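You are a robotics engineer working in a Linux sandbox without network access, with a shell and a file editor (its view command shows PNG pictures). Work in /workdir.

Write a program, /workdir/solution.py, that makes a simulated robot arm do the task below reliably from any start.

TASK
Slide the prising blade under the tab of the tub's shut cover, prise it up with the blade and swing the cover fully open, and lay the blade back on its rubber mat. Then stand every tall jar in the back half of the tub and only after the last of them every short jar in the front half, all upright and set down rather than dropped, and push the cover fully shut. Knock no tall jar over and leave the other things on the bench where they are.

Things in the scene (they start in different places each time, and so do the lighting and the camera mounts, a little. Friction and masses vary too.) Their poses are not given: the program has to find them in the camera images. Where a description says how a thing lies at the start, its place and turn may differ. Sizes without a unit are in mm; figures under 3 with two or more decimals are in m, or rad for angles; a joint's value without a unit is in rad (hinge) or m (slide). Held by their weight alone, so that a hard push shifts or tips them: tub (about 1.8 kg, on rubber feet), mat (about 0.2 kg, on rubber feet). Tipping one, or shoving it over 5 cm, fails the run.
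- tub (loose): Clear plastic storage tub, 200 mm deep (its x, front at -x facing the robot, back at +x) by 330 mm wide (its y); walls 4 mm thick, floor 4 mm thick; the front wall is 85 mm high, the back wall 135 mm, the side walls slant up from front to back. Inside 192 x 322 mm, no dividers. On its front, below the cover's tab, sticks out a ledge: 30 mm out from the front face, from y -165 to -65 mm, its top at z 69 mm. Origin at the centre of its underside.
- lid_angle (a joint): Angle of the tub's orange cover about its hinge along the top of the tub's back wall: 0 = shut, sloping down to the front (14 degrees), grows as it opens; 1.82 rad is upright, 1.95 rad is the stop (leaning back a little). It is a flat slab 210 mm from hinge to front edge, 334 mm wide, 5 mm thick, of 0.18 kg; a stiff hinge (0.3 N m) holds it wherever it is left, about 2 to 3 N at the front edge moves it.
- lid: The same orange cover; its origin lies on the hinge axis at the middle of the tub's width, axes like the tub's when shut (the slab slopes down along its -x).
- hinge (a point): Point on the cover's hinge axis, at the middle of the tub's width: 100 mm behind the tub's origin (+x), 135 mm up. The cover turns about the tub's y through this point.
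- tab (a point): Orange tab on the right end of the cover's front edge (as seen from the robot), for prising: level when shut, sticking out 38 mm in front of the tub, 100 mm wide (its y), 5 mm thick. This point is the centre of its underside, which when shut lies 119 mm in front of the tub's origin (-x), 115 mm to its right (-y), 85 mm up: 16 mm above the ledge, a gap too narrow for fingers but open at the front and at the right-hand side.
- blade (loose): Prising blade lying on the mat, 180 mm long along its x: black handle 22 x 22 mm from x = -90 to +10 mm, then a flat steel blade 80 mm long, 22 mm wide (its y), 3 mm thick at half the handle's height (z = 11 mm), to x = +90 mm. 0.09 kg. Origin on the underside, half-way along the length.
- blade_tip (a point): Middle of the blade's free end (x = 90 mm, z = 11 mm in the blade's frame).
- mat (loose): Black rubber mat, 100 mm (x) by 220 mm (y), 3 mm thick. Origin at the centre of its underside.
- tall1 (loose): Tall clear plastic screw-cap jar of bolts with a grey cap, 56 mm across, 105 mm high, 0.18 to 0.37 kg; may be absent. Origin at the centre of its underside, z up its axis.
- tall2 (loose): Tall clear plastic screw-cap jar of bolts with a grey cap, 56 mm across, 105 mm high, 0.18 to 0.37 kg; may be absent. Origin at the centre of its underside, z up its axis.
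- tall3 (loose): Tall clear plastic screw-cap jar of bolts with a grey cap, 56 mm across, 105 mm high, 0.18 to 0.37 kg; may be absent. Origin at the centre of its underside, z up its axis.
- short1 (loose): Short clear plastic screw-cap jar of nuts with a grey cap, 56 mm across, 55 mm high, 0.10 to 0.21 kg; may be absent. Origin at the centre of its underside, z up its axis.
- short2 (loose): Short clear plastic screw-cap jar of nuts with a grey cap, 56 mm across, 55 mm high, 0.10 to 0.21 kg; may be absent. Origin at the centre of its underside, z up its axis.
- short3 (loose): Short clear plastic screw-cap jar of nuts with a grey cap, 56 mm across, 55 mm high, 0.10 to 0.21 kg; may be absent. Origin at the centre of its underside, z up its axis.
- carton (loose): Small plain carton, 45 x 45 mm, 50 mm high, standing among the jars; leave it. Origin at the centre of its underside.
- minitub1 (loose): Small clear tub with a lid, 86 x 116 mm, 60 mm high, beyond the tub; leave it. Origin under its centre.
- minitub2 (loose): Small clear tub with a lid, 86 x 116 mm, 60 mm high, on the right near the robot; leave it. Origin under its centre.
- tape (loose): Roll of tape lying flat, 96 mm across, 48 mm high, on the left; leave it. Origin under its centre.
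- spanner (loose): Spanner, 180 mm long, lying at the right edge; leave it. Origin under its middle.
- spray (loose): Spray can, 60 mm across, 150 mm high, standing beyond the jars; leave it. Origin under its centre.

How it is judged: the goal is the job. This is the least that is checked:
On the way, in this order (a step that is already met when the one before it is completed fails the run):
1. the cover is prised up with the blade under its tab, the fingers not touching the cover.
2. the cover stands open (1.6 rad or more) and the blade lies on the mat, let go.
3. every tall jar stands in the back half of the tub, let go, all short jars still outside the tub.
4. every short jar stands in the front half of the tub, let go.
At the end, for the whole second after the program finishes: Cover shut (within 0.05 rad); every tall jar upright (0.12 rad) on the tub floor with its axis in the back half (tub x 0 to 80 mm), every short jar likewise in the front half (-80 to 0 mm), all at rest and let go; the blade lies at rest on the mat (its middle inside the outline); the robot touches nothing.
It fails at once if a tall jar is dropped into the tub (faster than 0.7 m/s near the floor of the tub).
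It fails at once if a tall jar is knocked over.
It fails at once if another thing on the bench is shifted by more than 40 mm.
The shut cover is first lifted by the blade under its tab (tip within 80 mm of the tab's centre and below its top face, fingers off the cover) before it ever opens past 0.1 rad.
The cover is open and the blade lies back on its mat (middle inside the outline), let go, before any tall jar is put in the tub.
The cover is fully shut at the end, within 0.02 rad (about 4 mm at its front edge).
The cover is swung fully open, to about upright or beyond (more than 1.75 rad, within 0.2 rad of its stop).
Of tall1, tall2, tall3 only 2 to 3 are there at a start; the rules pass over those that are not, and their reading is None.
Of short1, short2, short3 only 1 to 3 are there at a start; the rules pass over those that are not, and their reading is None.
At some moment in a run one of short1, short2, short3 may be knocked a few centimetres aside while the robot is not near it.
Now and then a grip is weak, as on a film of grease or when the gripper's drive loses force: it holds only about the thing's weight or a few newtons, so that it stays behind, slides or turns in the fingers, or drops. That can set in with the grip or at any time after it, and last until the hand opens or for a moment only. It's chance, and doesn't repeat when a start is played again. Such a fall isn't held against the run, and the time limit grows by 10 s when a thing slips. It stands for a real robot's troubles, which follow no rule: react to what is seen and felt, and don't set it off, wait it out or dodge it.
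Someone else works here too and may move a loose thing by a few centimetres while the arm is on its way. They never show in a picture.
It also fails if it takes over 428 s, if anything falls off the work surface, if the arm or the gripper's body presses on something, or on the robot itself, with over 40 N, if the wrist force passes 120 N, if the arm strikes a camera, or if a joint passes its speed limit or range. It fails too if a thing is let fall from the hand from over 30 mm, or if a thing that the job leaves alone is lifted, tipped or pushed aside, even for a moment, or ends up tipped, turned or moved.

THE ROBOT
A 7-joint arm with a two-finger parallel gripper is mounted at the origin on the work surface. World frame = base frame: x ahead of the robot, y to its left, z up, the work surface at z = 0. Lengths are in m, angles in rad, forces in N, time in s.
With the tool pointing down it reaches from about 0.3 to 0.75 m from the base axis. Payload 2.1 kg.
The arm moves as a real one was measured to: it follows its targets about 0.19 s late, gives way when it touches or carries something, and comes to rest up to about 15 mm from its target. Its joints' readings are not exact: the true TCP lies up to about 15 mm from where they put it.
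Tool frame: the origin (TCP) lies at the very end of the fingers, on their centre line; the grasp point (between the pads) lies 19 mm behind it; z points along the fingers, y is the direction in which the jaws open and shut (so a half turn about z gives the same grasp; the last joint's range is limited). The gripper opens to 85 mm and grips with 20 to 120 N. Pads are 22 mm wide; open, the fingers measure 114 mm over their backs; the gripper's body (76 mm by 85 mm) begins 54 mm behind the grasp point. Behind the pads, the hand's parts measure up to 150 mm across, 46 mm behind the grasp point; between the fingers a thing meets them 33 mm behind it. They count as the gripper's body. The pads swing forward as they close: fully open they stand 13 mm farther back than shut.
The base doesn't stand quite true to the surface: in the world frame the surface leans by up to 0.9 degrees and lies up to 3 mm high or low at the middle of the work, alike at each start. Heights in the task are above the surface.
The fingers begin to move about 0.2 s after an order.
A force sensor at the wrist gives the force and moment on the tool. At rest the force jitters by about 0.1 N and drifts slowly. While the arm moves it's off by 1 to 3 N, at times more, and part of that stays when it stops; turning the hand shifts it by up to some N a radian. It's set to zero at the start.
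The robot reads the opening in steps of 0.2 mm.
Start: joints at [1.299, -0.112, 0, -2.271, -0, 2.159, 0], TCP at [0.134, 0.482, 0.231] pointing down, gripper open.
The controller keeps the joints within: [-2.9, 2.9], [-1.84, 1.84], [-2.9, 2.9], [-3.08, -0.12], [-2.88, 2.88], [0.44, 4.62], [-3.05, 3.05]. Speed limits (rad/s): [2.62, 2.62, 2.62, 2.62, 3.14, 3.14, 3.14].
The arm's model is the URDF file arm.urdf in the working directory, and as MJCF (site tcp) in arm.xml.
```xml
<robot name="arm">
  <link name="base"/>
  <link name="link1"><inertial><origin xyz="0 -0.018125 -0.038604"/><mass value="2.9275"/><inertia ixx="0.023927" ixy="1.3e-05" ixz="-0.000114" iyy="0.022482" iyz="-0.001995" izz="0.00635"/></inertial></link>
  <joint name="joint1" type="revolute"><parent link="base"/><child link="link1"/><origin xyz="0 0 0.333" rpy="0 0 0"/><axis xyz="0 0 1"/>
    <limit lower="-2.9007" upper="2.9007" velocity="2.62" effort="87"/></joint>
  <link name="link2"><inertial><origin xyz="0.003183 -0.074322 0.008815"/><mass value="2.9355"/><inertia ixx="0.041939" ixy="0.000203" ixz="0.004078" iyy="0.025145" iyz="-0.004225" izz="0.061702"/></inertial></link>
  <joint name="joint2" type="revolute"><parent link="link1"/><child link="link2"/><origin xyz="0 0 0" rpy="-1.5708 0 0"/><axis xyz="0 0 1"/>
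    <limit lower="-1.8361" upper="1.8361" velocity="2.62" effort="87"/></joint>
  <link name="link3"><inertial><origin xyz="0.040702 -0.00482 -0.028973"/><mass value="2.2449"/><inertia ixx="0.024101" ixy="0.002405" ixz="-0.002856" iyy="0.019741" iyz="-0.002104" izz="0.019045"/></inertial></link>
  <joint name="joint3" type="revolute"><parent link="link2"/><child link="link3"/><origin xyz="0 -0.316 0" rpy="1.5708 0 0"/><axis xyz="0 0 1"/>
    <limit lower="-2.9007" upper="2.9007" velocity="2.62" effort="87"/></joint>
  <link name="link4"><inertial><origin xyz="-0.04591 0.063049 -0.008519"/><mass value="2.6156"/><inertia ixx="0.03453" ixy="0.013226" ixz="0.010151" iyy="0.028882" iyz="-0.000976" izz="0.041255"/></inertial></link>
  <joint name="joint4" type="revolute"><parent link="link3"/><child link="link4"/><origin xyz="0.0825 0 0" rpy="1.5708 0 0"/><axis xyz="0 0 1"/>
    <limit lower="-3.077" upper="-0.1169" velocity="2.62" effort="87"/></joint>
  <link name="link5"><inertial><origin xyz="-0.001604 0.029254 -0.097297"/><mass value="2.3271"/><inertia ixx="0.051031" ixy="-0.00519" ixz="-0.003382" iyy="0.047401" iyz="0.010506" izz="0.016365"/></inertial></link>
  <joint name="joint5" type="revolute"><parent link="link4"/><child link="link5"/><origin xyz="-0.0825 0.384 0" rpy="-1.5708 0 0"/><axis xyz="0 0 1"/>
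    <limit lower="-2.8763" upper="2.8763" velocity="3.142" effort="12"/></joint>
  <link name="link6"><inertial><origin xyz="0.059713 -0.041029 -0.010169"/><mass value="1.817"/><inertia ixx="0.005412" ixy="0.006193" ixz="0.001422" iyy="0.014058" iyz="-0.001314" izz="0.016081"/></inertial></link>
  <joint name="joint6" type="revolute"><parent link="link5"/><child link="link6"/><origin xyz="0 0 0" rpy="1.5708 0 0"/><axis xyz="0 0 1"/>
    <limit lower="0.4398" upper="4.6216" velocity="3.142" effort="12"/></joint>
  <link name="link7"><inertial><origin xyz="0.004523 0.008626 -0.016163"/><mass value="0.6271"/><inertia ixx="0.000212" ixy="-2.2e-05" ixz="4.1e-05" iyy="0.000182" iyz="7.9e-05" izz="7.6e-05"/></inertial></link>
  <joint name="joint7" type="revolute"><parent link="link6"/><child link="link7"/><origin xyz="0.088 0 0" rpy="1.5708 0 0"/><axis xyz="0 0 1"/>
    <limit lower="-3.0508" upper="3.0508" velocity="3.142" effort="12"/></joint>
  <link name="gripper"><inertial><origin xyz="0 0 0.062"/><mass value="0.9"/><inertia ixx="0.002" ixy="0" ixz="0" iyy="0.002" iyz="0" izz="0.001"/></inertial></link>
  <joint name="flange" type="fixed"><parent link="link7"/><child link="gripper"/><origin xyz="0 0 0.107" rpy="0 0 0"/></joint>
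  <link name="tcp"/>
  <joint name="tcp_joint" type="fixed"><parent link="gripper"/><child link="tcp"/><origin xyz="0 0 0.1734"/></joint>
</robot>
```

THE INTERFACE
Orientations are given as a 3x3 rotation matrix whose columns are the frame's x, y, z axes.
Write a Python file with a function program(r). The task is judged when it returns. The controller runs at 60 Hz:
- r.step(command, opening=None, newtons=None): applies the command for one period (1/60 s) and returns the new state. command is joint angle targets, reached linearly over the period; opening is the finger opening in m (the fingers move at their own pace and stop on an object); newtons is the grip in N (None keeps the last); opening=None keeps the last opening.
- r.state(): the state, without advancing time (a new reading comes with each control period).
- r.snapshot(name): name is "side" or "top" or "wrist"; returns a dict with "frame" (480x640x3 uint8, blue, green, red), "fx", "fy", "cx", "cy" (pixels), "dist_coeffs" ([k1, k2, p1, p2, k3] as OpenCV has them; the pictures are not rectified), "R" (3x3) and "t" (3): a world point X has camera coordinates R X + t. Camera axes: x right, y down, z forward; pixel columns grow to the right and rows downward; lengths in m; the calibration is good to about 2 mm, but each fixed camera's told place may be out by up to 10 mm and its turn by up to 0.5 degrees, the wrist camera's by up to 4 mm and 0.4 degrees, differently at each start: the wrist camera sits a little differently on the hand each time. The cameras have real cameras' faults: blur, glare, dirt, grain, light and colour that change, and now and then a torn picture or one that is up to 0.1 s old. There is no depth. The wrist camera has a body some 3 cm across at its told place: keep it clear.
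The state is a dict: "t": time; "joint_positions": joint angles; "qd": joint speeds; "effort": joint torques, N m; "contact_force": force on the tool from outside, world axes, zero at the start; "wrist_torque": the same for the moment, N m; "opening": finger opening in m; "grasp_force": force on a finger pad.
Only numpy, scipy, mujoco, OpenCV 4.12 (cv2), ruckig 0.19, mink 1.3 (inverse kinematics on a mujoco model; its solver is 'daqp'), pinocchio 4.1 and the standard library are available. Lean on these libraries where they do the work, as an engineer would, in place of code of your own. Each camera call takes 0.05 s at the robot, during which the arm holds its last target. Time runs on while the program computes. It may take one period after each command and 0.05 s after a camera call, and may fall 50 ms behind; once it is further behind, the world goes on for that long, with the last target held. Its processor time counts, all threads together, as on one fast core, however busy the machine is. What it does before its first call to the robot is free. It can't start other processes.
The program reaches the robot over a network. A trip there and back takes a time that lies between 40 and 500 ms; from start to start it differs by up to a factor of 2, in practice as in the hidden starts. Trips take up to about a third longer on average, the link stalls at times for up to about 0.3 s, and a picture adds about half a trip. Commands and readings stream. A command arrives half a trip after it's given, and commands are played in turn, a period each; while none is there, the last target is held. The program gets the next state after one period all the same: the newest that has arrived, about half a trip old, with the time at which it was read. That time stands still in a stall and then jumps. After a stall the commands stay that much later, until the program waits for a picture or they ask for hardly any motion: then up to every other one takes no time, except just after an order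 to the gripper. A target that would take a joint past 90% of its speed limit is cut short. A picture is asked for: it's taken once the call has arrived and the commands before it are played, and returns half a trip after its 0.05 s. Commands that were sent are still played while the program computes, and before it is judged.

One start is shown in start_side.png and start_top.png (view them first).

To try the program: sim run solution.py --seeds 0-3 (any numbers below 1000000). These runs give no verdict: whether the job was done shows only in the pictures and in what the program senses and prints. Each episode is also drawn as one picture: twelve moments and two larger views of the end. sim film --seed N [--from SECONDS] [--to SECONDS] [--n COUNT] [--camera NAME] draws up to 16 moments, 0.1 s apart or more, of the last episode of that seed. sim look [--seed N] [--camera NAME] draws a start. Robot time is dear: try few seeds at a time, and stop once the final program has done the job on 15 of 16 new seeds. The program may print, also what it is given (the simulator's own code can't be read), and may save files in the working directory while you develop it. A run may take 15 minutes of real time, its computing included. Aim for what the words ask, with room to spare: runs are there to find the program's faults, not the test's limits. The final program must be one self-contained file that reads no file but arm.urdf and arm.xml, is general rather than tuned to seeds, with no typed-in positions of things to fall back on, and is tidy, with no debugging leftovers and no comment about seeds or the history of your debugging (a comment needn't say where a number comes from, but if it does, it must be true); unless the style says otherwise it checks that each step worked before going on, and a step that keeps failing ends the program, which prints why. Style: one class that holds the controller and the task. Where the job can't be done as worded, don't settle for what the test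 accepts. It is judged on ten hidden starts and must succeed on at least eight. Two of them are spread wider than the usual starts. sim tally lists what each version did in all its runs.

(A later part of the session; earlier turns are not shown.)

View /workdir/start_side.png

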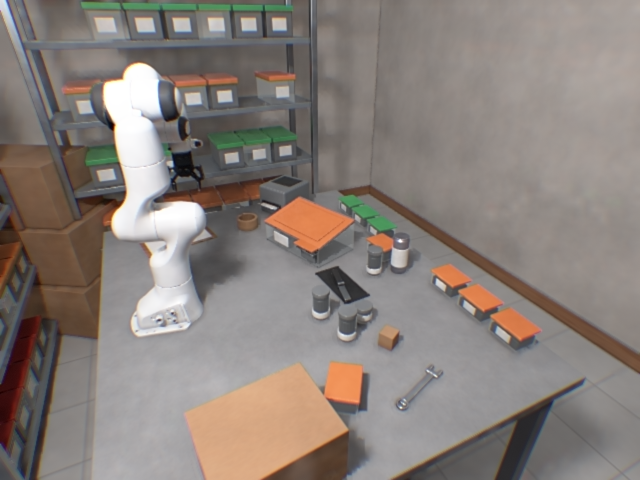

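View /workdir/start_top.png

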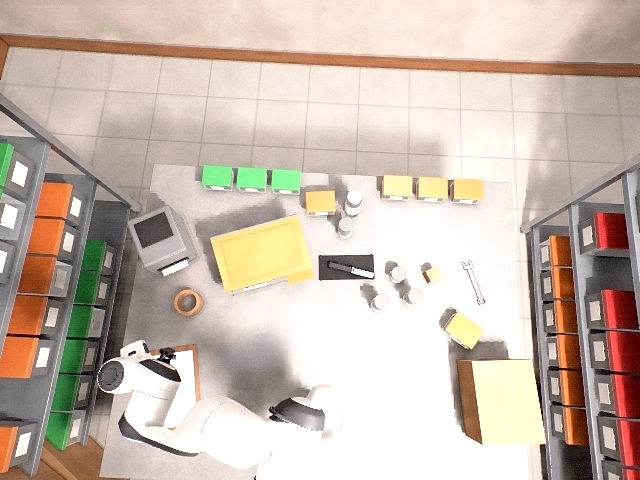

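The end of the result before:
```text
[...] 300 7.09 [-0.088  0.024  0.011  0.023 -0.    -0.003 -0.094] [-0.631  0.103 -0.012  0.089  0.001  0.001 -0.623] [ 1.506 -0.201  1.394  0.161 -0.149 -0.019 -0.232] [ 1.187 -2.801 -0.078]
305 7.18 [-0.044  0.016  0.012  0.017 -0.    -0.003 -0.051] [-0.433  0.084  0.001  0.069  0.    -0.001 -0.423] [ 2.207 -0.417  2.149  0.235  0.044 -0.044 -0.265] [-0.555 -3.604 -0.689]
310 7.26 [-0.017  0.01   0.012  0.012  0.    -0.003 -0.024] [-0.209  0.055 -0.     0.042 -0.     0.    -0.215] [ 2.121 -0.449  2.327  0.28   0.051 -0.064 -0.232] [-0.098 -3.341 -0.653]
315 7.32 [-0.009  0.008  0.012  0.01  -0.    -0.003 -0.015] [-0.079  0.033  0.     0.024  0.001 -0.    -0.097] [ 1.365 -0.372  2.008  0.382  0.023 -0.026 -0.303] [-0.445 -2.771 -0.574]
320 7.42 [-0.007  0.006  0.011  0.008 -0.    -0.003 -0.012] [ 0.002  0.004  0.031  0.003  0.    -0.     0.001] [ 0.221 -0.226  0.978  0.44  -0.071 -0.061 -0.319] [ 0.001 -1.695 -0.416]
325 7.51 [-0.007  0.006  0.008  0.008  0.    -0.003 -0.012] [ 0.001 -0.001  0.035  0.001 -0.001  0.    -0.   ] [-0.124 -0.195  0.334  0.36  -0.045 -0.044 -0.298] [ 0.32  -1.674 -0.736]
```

```bash
cd /workdir; cat >> dev/ident.py <<'E'
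print('=====')
ok=np.ones(len(T),bool)
for D in range(18,30):
    A=[];b=[]
    for i in range(D,len(T)):
        if T[i]-T[i-D]>D/60+.1: continue
        e=C[i-D]-Q[i];J=Js[i];v=V[i]
        X=np.c_[np.diag(e),J[:3].T@J[:3]@e,J[3:].T@J[3:]@e,-np.diag(v),-J[:3].T@J[:3]@v,-J[3:].T@J[3:]@v,np.eye(7)]
        A.append(X);b.append(E[i]-G[i])
    A=np.vstack(A);b=np.concatenate(b);x=np.linalg.lstsq(A,b,rcond=None)[0]
    print(D,np.std(A@x-b),x)
rest=[i for i in range(30,len(T)) if abs(V[i]).max()<.004 and abs(C[i]-C[i-30]).max()<1e-4]
A=np.vstack([np.c_[np.diag(C[i]-Q[i]),Js[i][:3].T@Js[i][:3]@(C[i]-Q[i]),Js[i][3:].T@Js[i][3:]@(C[i]-Q[i]),np.eye(7)] for i in rest]);b=np.concatenate([E[i]-G[i] for i in rest])
x=np.linalg.lstsq(A,b,rcond=None)[0];print(len(rest),np.std(A@x-b),x)
# friction
Ts=np.convolve(T,np.ones(1),'same')
acc=np.zeros_like(V); acc[3:-3]=(V[6:]-V[:-6])/(T[6:]-T[:-6])[:,None]
F=[]
for i in range(len(T)):
    d.qpos[:]=Q[i];d.qvel[:]=V[i];d.qacc[:]=acc[i];mujoco.mj_inverse(m,d);F.append(E[i]-d.qfrc_inverse)
F=np.array(F)
for j in range(7):
    k=abs(V[:,j])>.015
    if k.sum()<10: continue
    A=np.c_[np.sign(V[k,j]),V[k,j],np.ones(k.sum())];x=np.linalg.lstsq(A,F[k,j],rcond=None)[0];print(j,k.sum(),x,np.std(A@x-F[k,j]))
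E
python dev/ident.py | sed -n '/=====/,$p'
```

```text
=====
18 0.39138653941430074 [ 27.     36.131  66.607  13.35  782.2    24.689   5.061 202.839   7.565   5.235   7.236   0.495   3.648  84.352   3.08    0.679  24.19    1.279   0.041  -0.444   0.077  -0.276   0.064   0.028
  -0.076]
19 0.38701679957879015 [ 33.041  39.431  65.946  15.218 616.166  25.426   6.348 232.705   7.954   5.825   7.694   0.925   4.102  92.027   2.887   0.865  25.725   1.204   0.049  -0.391   0.084  -0.216   0.067   0.061
  -0.074]
20 0.39566649225597833 [ 40.776  43.263  65.564  16.727 444.803  26.712   7.347 267.992   7.424   6.482   8.166   1.483   4.466  98.638   2.726   0.956  27.104   0.96    0.06   -0.332   0.094  -0.152   0.067   0.102
  -0.076]
21 0.4221076905013484 [ 50.126  47.847  65.306  17.34  205.332  28.911   7.667 308.833   5.491   7.109   8.665   2.202   4.642 103.473   2.623   0.903  28.126   0.521   0.075  -0.265   0.108  -0.09    0.064   0.153
  -0.084]
22 0.46910825668692097 [  60.044   53.263   64.815   16.566 -126.399   32.049    7.481  354.079    2.151    7.493    9.172    3.038    4.553  104.15     2.545    0.76    28.429   -0.041    0.092   -0.19     0.124   -0.038
    0.055    0.211   -0.098]
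23 0.5366177407976095 [  67.816   59.235   63.937   14.28  -654.517   35.698    7.61   400.372   -1.962    7.316    9.607    3.929    4.199  101.821    2.413    0.653   27.472   -0.58     0.109   -0.11     0.14    -0.002
    0.042    0.271   -0.113]
24 0.6206134844192379 [   69.279    64.966    63.123    10.975 -1237.116    39.179     8.624   440.943    -5.938     6.324     9.808     4.834     3.676    97.901     2.15      0.63     24.621    -0.962     0.12
    -0.035     0.152     0.014     0.027     0.326    -0.126]
25 0.7115479544989941 [   61.157    69.204    63.285     7.648 -1780.455    41.803    10.175   466.211    -8.947     4.614     9.572     5.736     3.127    94.836     1.714     0.618    19.484    -1.121     0.119
     0.015     0.155     0.011     0.014     0.362    -0.133]
26 0.7964979417913827 [   44.839    70.503    65.071     5.421 -2061.991    43.114    11.43    469.036   -10.461     2.75      8.738     6.603     2.675    93.475     1.121     0.53     12.41     -1.071     0.104
     0.021     0.148    -0.005     0.003     0.371    -0.136]
27 0.8653056308100139 [   26.379    68.153    68.082     4.613 -2170.31     43.156    11.876   451.701   -10.552     1.362     7.339     7.366     2.329    92.749     0.431     0.358     4.54     -0.894     0.081
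    -0.028     0.133    -0.03     -0.003     0.355    -0.136]
28 0.9140812576558974 [   12.509    62.803    71.107     4.675 -1983.467    42.37     11.583   425.529    -9.696     0.68      5.637     8.032     2.037    93.566    -0.283     0.146    -2.975    -0.685     0.058
    -0.121     0.116    -0.056    -0.004     0.327    -0.134]
29 0.9434704006648675 [    7.506    56.072    72.778     4.762 -1760.223    41.298    10.933   403.259    -8.487     0.467     3.963     8.681     1.755    96.495    -0.979    -0.057    -9.689    -0.504     0.043
    -0.232     0.103    -0.08     -0.004     0.302    -0.132]
216 0.07435292050321857 [ 49.379  37.558  41.377  36.495 435.847  27.342  21.767 194.052   3.621   0.098  -0.365   0.125  -0.071  -0.047   0.008   0.009]
0 493 [0.799 0.114 0.035] 0.31605145253690675
1 471 [ 0.85   0.385 -0.714] 0.19682925825116826
2 238 [ 0.609  1.841 -0.006] 0.3588038480513907
3 476 [ 0.834  0.157 -0.406] 0.08662390766465915
5 191 [ 0.789 -0.063 -0.111] 0.02715844811202138
6 554 [0.348 0.054 0.007] 0.046412110918075226
```

```bash
cd /workdir; python - <<'E'
s=open('dev/survey.py').read()
s=s[:s.index('def program')]+'''
def program(r):
    s=r.state(); q=np.array(s['joint_positions']); log=[]; pics=[]; idl=[]
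    def snap(n):
        a=r.snapshot(n); a['name']=n; a['state']=r.state(); pics.append(a)
    for n in('side','top'): snap(n)
    P=[(.52,a,.38) for a in(.75,.45,.15,-.15,-.45,-.75,-1.05)]+[(.42,a,.33) for a in(-1.05,-.7,-.35)]+[(.62,a,.33) for a in(-.8,-.45,-.1)]
    for k,(rad,a,z) in enumerate(P):
        g=ik(np.array([rad*np.cos(a),rad*np.sin(a),z]),down(a),q); T=max(.8,abs(g-q).max()/.7); n=int(T*60)
        for i in range(n+25):
            u=min(1,(i+1)/n); c=q+(g-q)*(10*u**3-15*u**4+6*u**5)
            s=r.step(c); log.append((c,s))
        q=g
        snap('wrist')
        if k in(8,) :
            for i in range(40): s=r.step(q)
            q0=np.array(s['joint_positions'])
            for j in range(7):
                for sg in(1,-1):
                    c=q0.copy(); c[j]+=sg*.03
                    for i in range(55):
                        s=r.step(c)
                        if i>44: idl.append((c,s))
    k=0
    while os.path.exists(f'data/sv{k}.pkl'): k+=1
    pickle.dump((log,pics),open(f'data/sv{k}.pkl','wb'));pickle.dump(idl,open(f'data/id{k}.pkl','wb')); print(k)
'''
open('dev/survey2.py','w').write(s)
open('dev/survey3.py','w').write(s.replace('if k in(8,)','if k in()'))
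E
sim run dev/survey2.py --seeds 11;sim run dev/survey2.py --seeds 9; for s in 6 8 5; do sim run dev/survey3.py --seeds $s; done
cat > dev/ident2.py <<'E'
import pickle,sys,numpy as np,mujoco
sys.path.insert(0,'dev')
from survey import *
np.set_printoptions(precision=3,suppress=True,linewidth=200)
for f in (1,2):
    L=pickle.load(open(f'data/id{f}.pkl','rb'));A=[];b=[];EE=[]
    for c,s in L:
        q=s['joint_positions'];d.qpos[:]=q;d.qvel[:]=0;mujoco.mj_forward(m,d);J=np.zeros((6,7));mujoco.mj_jacSite(m,d,J[:3],J[3:],0)
        if abs(s['qd']).max()>.01: continue
        e=c-q;A.append(np.c_[np.diag(e),J[:3].T@J[:3]@e,J[3:].T@J[3:]@e,np.eye(7)]);b.append(s['effort']-d.qfrc_bias);EE.append(np.r_[e,1])
    K=np.linalg.lstsq(np.array(EE),np.array(b),rcond=None)[0].T;print(len(b));print(K)
    A=np.vstack(A);b=np.concatenate(b);x=np.linalg.lstsq(A,b,rcond=None)[0];print(np.std(A@x-b),x)
E
python dev/ident2.py; python dev/show.py data/sv1.pkl
```

View /workdir/pics/m.png

```text
seed 11: ran (36.21 s)
  peaks (forces smoothed over 0.04 s; joint_speed as a share of its limit): {'wrist_N': 4.33, 'joint_speed': 0.46}; upsets: ['short1 knocked at 32.3 s']
  printed:
    1
seed 11 drawn, picture: /workdir/pics/film_2_11.png
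1 run
seed 9: ran (36.23 s)
  peaks (forces smoothed over 0.04 s; joint_speed as a share of its limit): {'wrist_N': 4.76, 'joint_speed': 0.48}
  printed:
    2
seed 9 drawn, picture: /workdir/pics/film_3_9.png
1 run
seed 6: ran (21.98 s)
  peaks (forces smoothed over 0.04 s; joint_speed as a share of its limit): {'wrist_N': 4.5, 'joint_speed': 0.46}
  printed:
    3
seed 6 drawn, picture: /workdir/pics/film_4_6.png
1 run
seed 8: ran (25.52 s)
  peaks (forces smoothed over 0.04 s; joint_speed as a share of its limit): {'wrist_N': 4.77, 'joint_speed': 0.48}; upsets: ['short2 knocked at 17.2 s']
  printed:
    4
seed 8 drawn, picture: /workdir/pics/film_5_8.png
1 run
seed 5: ran (24.09 s)
  peaks (forces smoothed over 0.04 s; joint_speed as a share of its limit): {'wrist_N': 4.48, 'joint_speed': 0.47}
  printed:
    5
seed 5 drawn, picture: /workdir/pics/film_6_5.png
1 run
140
[[118.234   0.647  77.438  -0.388   8.108  -0.182 -14.889   0.063]
 [ -5.32  129.139  -9.323 -85.959   0.048 -21.758  -0.67   -0.398]
 [ 71.595   4.496 112.29   -3.597   4.418  -0.65  -13.218   0.053]
 [ 11.616 -89.172  17.657 142.583  -0.14   37.877   0.663  -0.041]
 [ 11.18   -0.083   8.816   1.345  52.419   0.055   4.374   0.041]
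 [ -5.27  -22.388  -6.678  38.225  -0.391  47.459  -0.004  -0.066]
 [-17.239   1.442 -17.276  -1.001   3.97    0.128  24.038  -0.028]]
0.05287776399156305 [ 50.188  53.863  30.282  38.928  23.366  13.575   5.496 174.313  18.704  -0.052  -0.366  -0.05   -0.014   0.016  -0.054  -0.033]
140
[[114.65    2.411  70.562  -1.826   8.288   0.035 -14.182   0.048]
 [-22.38  130.691 -33.794 -86.05    0.134 -21.587   0.14   -0.447]
 [ 84.689   3.043 132.071  -2.46    4.082  -0.898 -13.581   0.1  ]
 [ 12.051 -87.139  16.898 141.979   0.211  37.618  -0.318  -0.038]
 [  9.792   0.978   4.727  -1.818  52.579  -0.037   4.416   0.018]
 [ -8.847 -19.097 -11.818  35.96   -0.044  47.915  -0.169  -0.071]
 [ -9.482  -0.408  -5.845  -0.141   3.849   0.212  24.59   -0.003]]
0.051549810346365806 [ 51.003  54.446  30.095  40.013  23.865  14.37    6.177 171.987  18.555  -0.054  -0.365  -0.05   -0.006   0.015  -0.054  -0.029]
```

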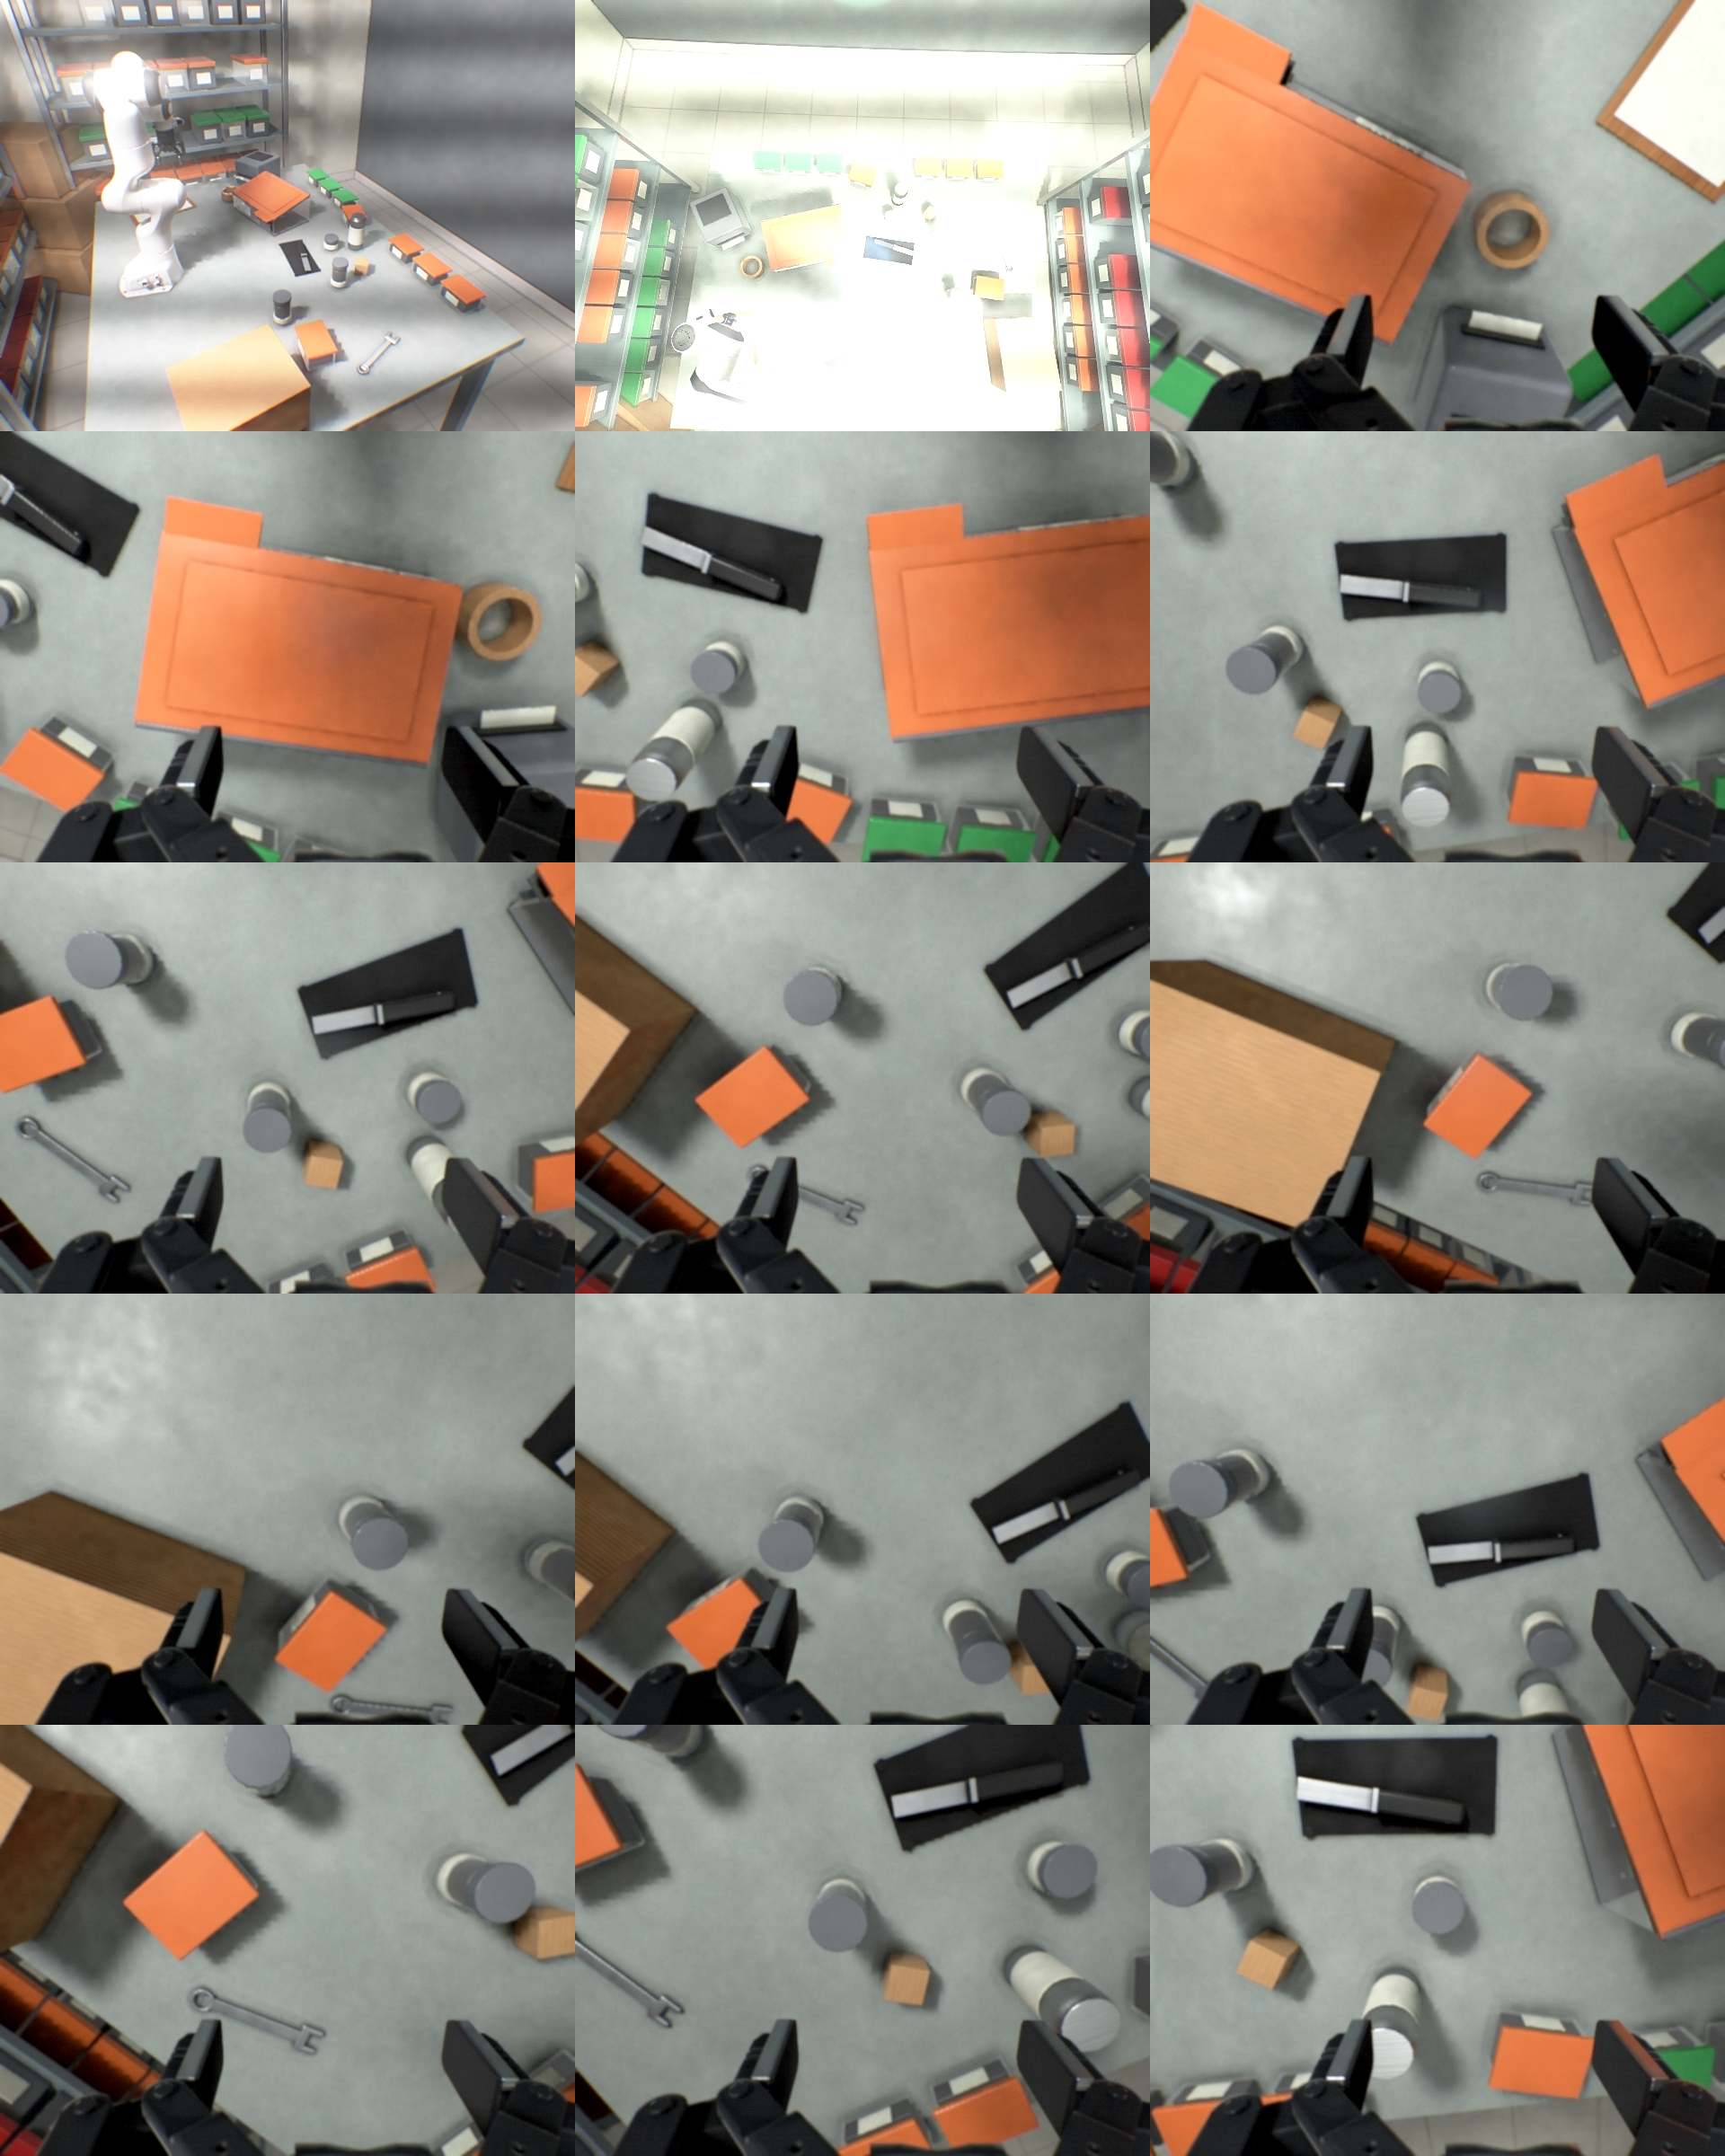

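```bash
cd /workdir; python - <<'E'
import pickle,cv2,numpy as np
rows=[]
for k in (2,3,4,5):
    log,p=pickle.load(open(f'data/sv{k}.pkl','rb'))
    rows.append(np.hstack([p[i]['frame'] for i in (3,6,13)]))
    import sys; sys.path.insert(0,'dev')
    from survey import *
    a=p[5];pp,R=fk(a['state']['joint_positions']); C=-np.array(a['R']).T@a['t']
    print(np.round(R.T@(C-pp),4),np.round(Rot.from_matrix(R.T@np.array(a['R']).T).as_rotvec(),4),a['fx'],a['cx'],a['cy'],a['dist_coeffs'],[round(-(x['R'].T@x['t'])[2],2) for x in p[:2]])
cv2.imwrite('pics/m.png',np.vstack(rows))
E
```

View /workdir/pics/m.png

```text
[-0.0805  0.0168 -0.1422] [-0.247   0.2476 -1.5567] 432.4 320.5 239.9 [-0.028   0.0185  0.      0.      0.    ] [np.float64(0.84), np.float64(1.58)]
[-0.0805  0.017  -0.1422] [-0.2469  0.2475 -1.5563] 432.4 320.5 239.9 [-0.028   0.0185  0.      0.      0.    ] [np.float64(0.84), np.float64(1.57)]
[-0.0805  0.0168 -0.1422] [-0.2469  0.2476 -1.5567] 432.4 320.5 239.9 [-0.028   0.0185  0.      0.      0.    ] [np.float64(0.86), np.float64(1.57)]
[-0.0805  0.017  -0.1422] [-0.2469  0.2475 -1.5564] 432.4 320.5 239.9 [-0.028   0.0185  0.      0.      0.    ] [np.float64(0.84), np.float64(1.56)]
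```

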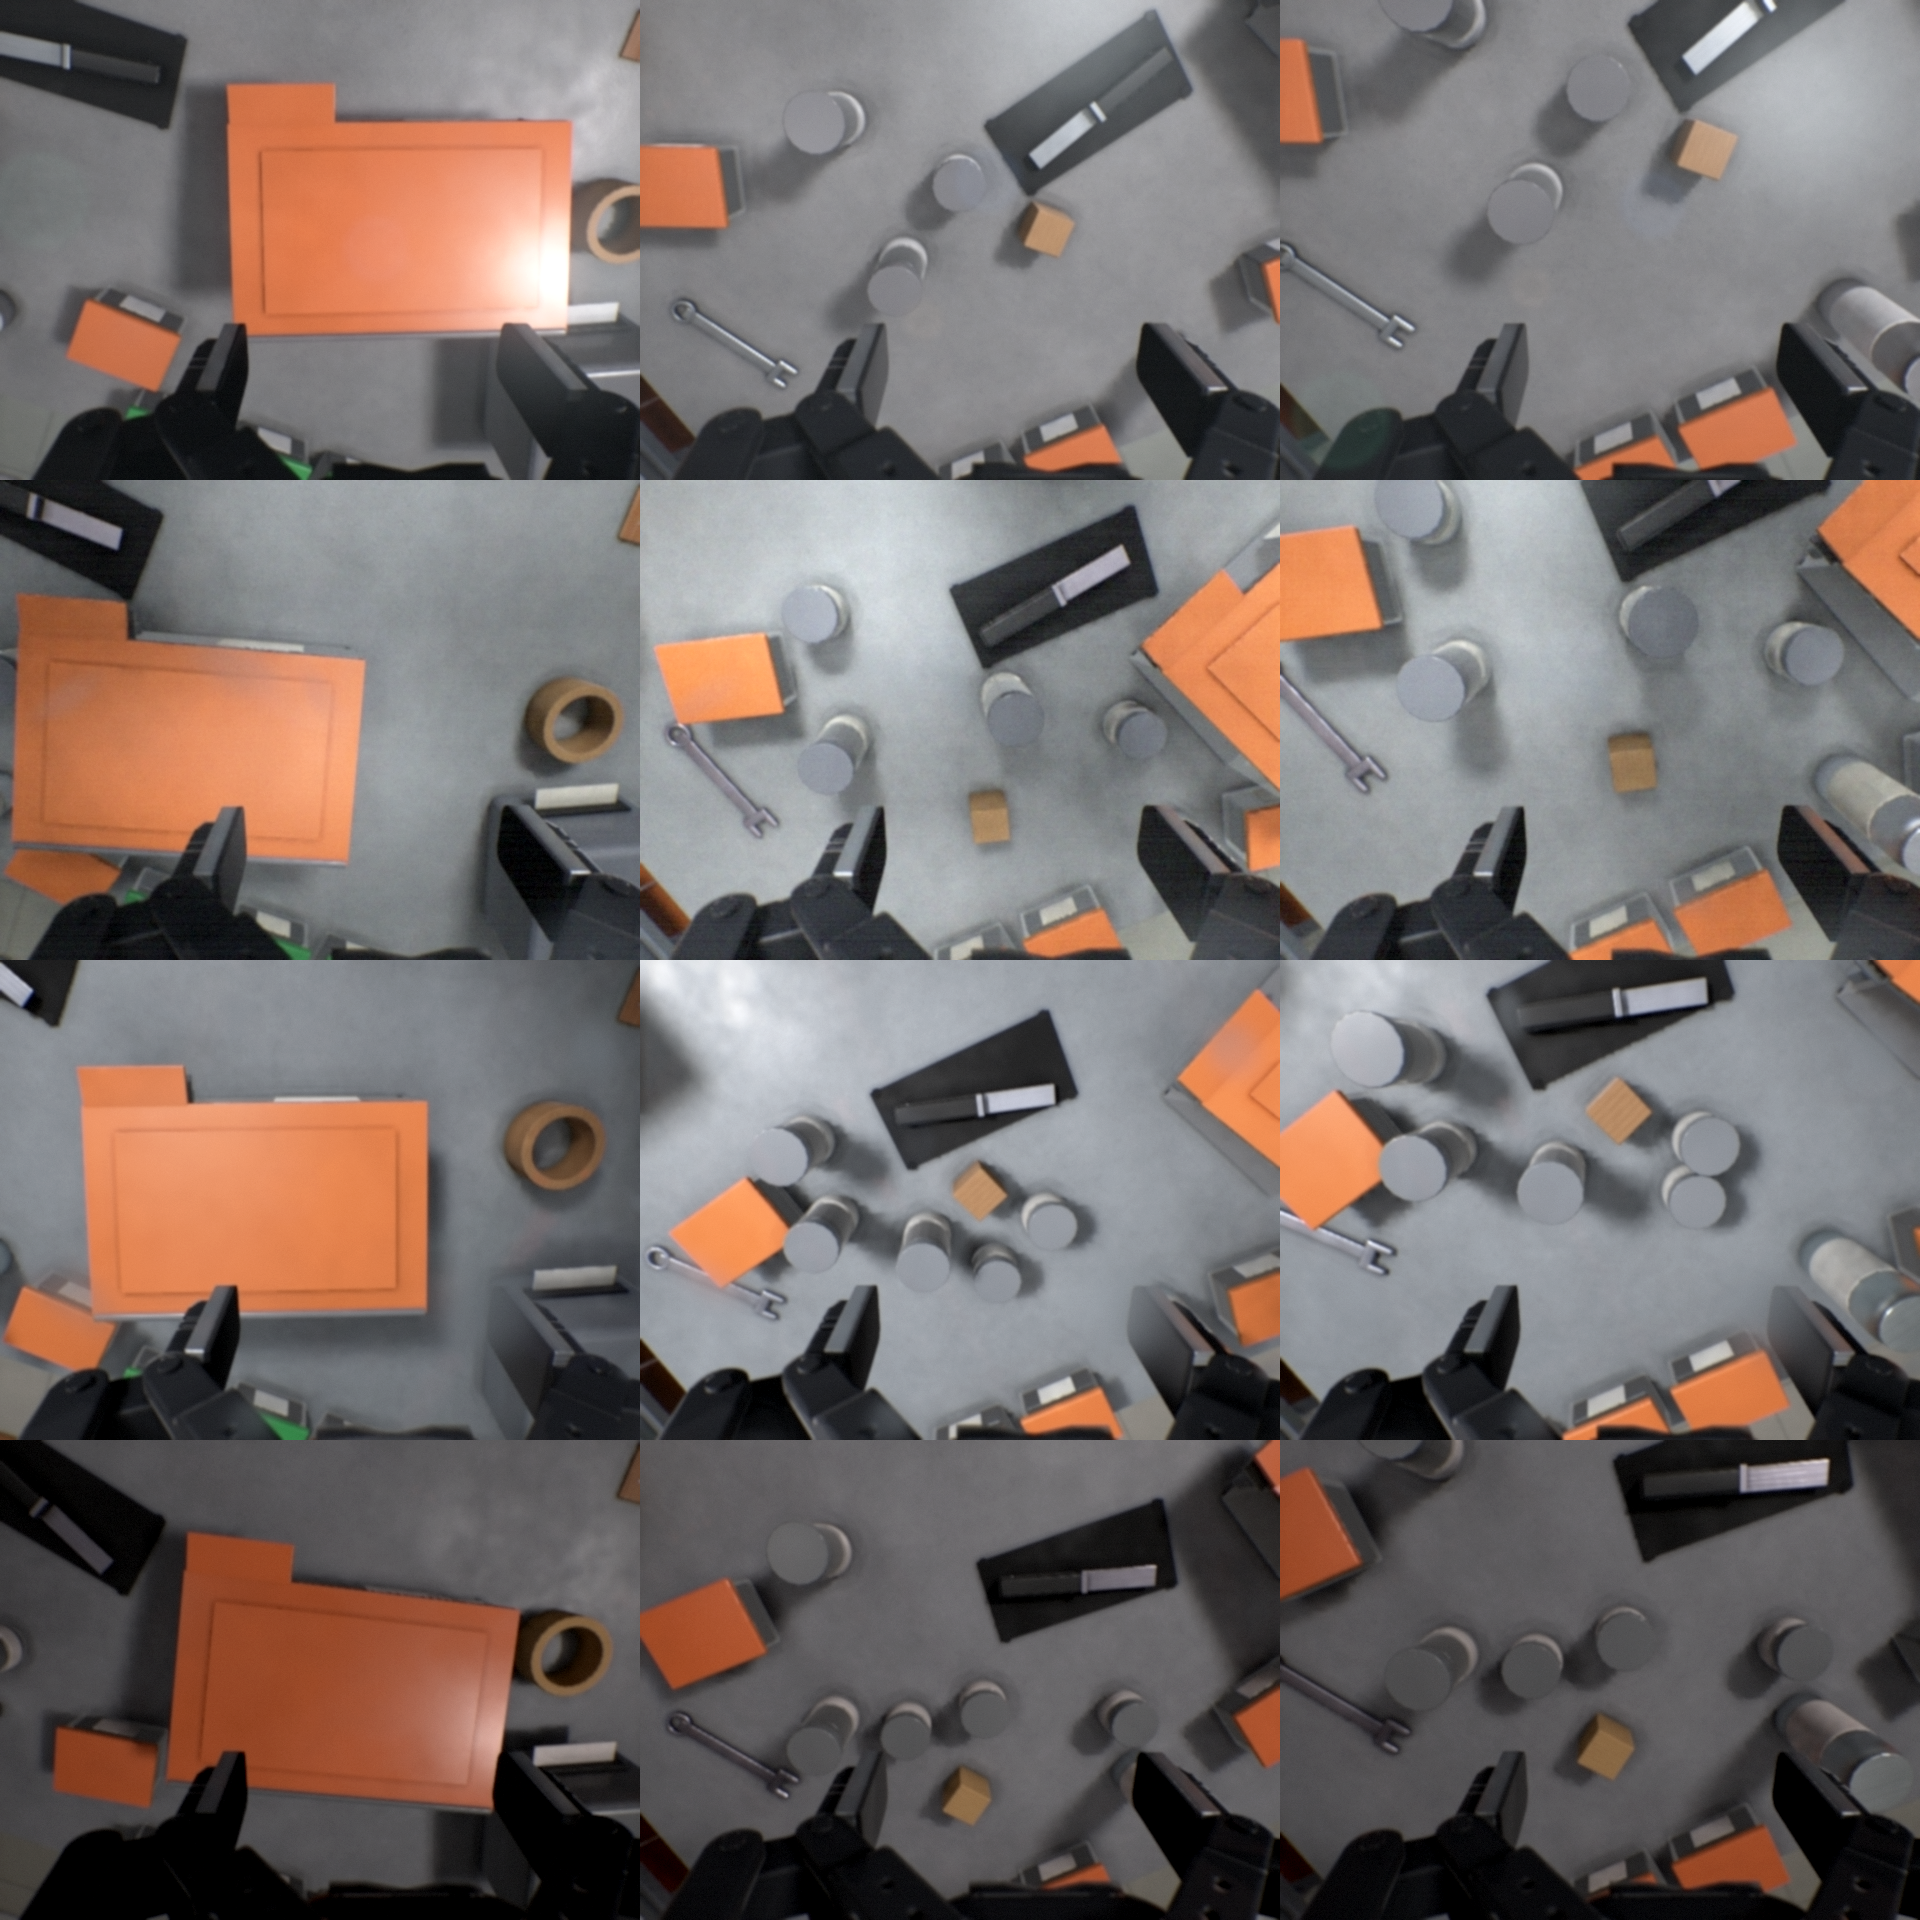

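```bash
cd /workdir; python - <<'E'
import pickle,cv2,numpy as np,sys
sys.path.insert(0,'dev')
from survey import *
rows=[]
for k in range(6):
    log,p=pickle.load(open(f'data/sv{k}.pkl','rb'))
    W=[a for a in p if a['name']=='wrist'][:9]
    im=np.median([a['frame'] for a in W],0); im=(255*(im/im.max())**.6).astype(np.uint8)
    a=W[2];pp,R=fk(a['state']['joint_positions'])
    X=np.array([[x,y*s,z] for s in(1,-1) for x in(-.011,.011) for y in(.0427,.0502) for z in(-.0132,-.0507)])@R.T+pp
    uv=cv2.projectPoints(X,cv2.Rodrigues(a['R'])[0],a['t'],np.array([[a['fx'],0,a['cx']],[0,a['fy'],a['cy']],[0,0,1]]),a['dist_coeffs'])[0][:,0]
    big=cv2.resize(im,None,fx=3,fy=3,interpolation=cv2.INTER_CUBIC)
    for u in uv: cv2.circle(big,tuple((u*3+1).astype(int)),3,(0,0,255),-1)
    rows.append(np.hstack([big[900:1320,510:840],big[900:1320,1410:1800]]))
cv2.imwrite('pics/m.png',np.vstack([np.hstack(rows[i:i+2]) for i in(0,2,4)]))
log,p=pickle.load(open(f'data/sv1.pkl','rb'));a=cv2.resize(p[14]['frame'][:300,100:560],None,fx=2,fy=2,interpolation=cv2.INTER_CUBIC)
log,p=pickle.load(open(f'data/sv5.pkl','rb'));b=cv2.resize(cv2.convertScaleAbs(p[13]['frame'][:300,100:560],alpha=2),None,fx=2,fy=2,interpolation=cv2.INTER_CUBIC)
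cv2.imwrite('pics/m2.png',np.hstack([a,b]))
E
```

View /workdir/pics/m.png

View /workdir/pics/m2.png

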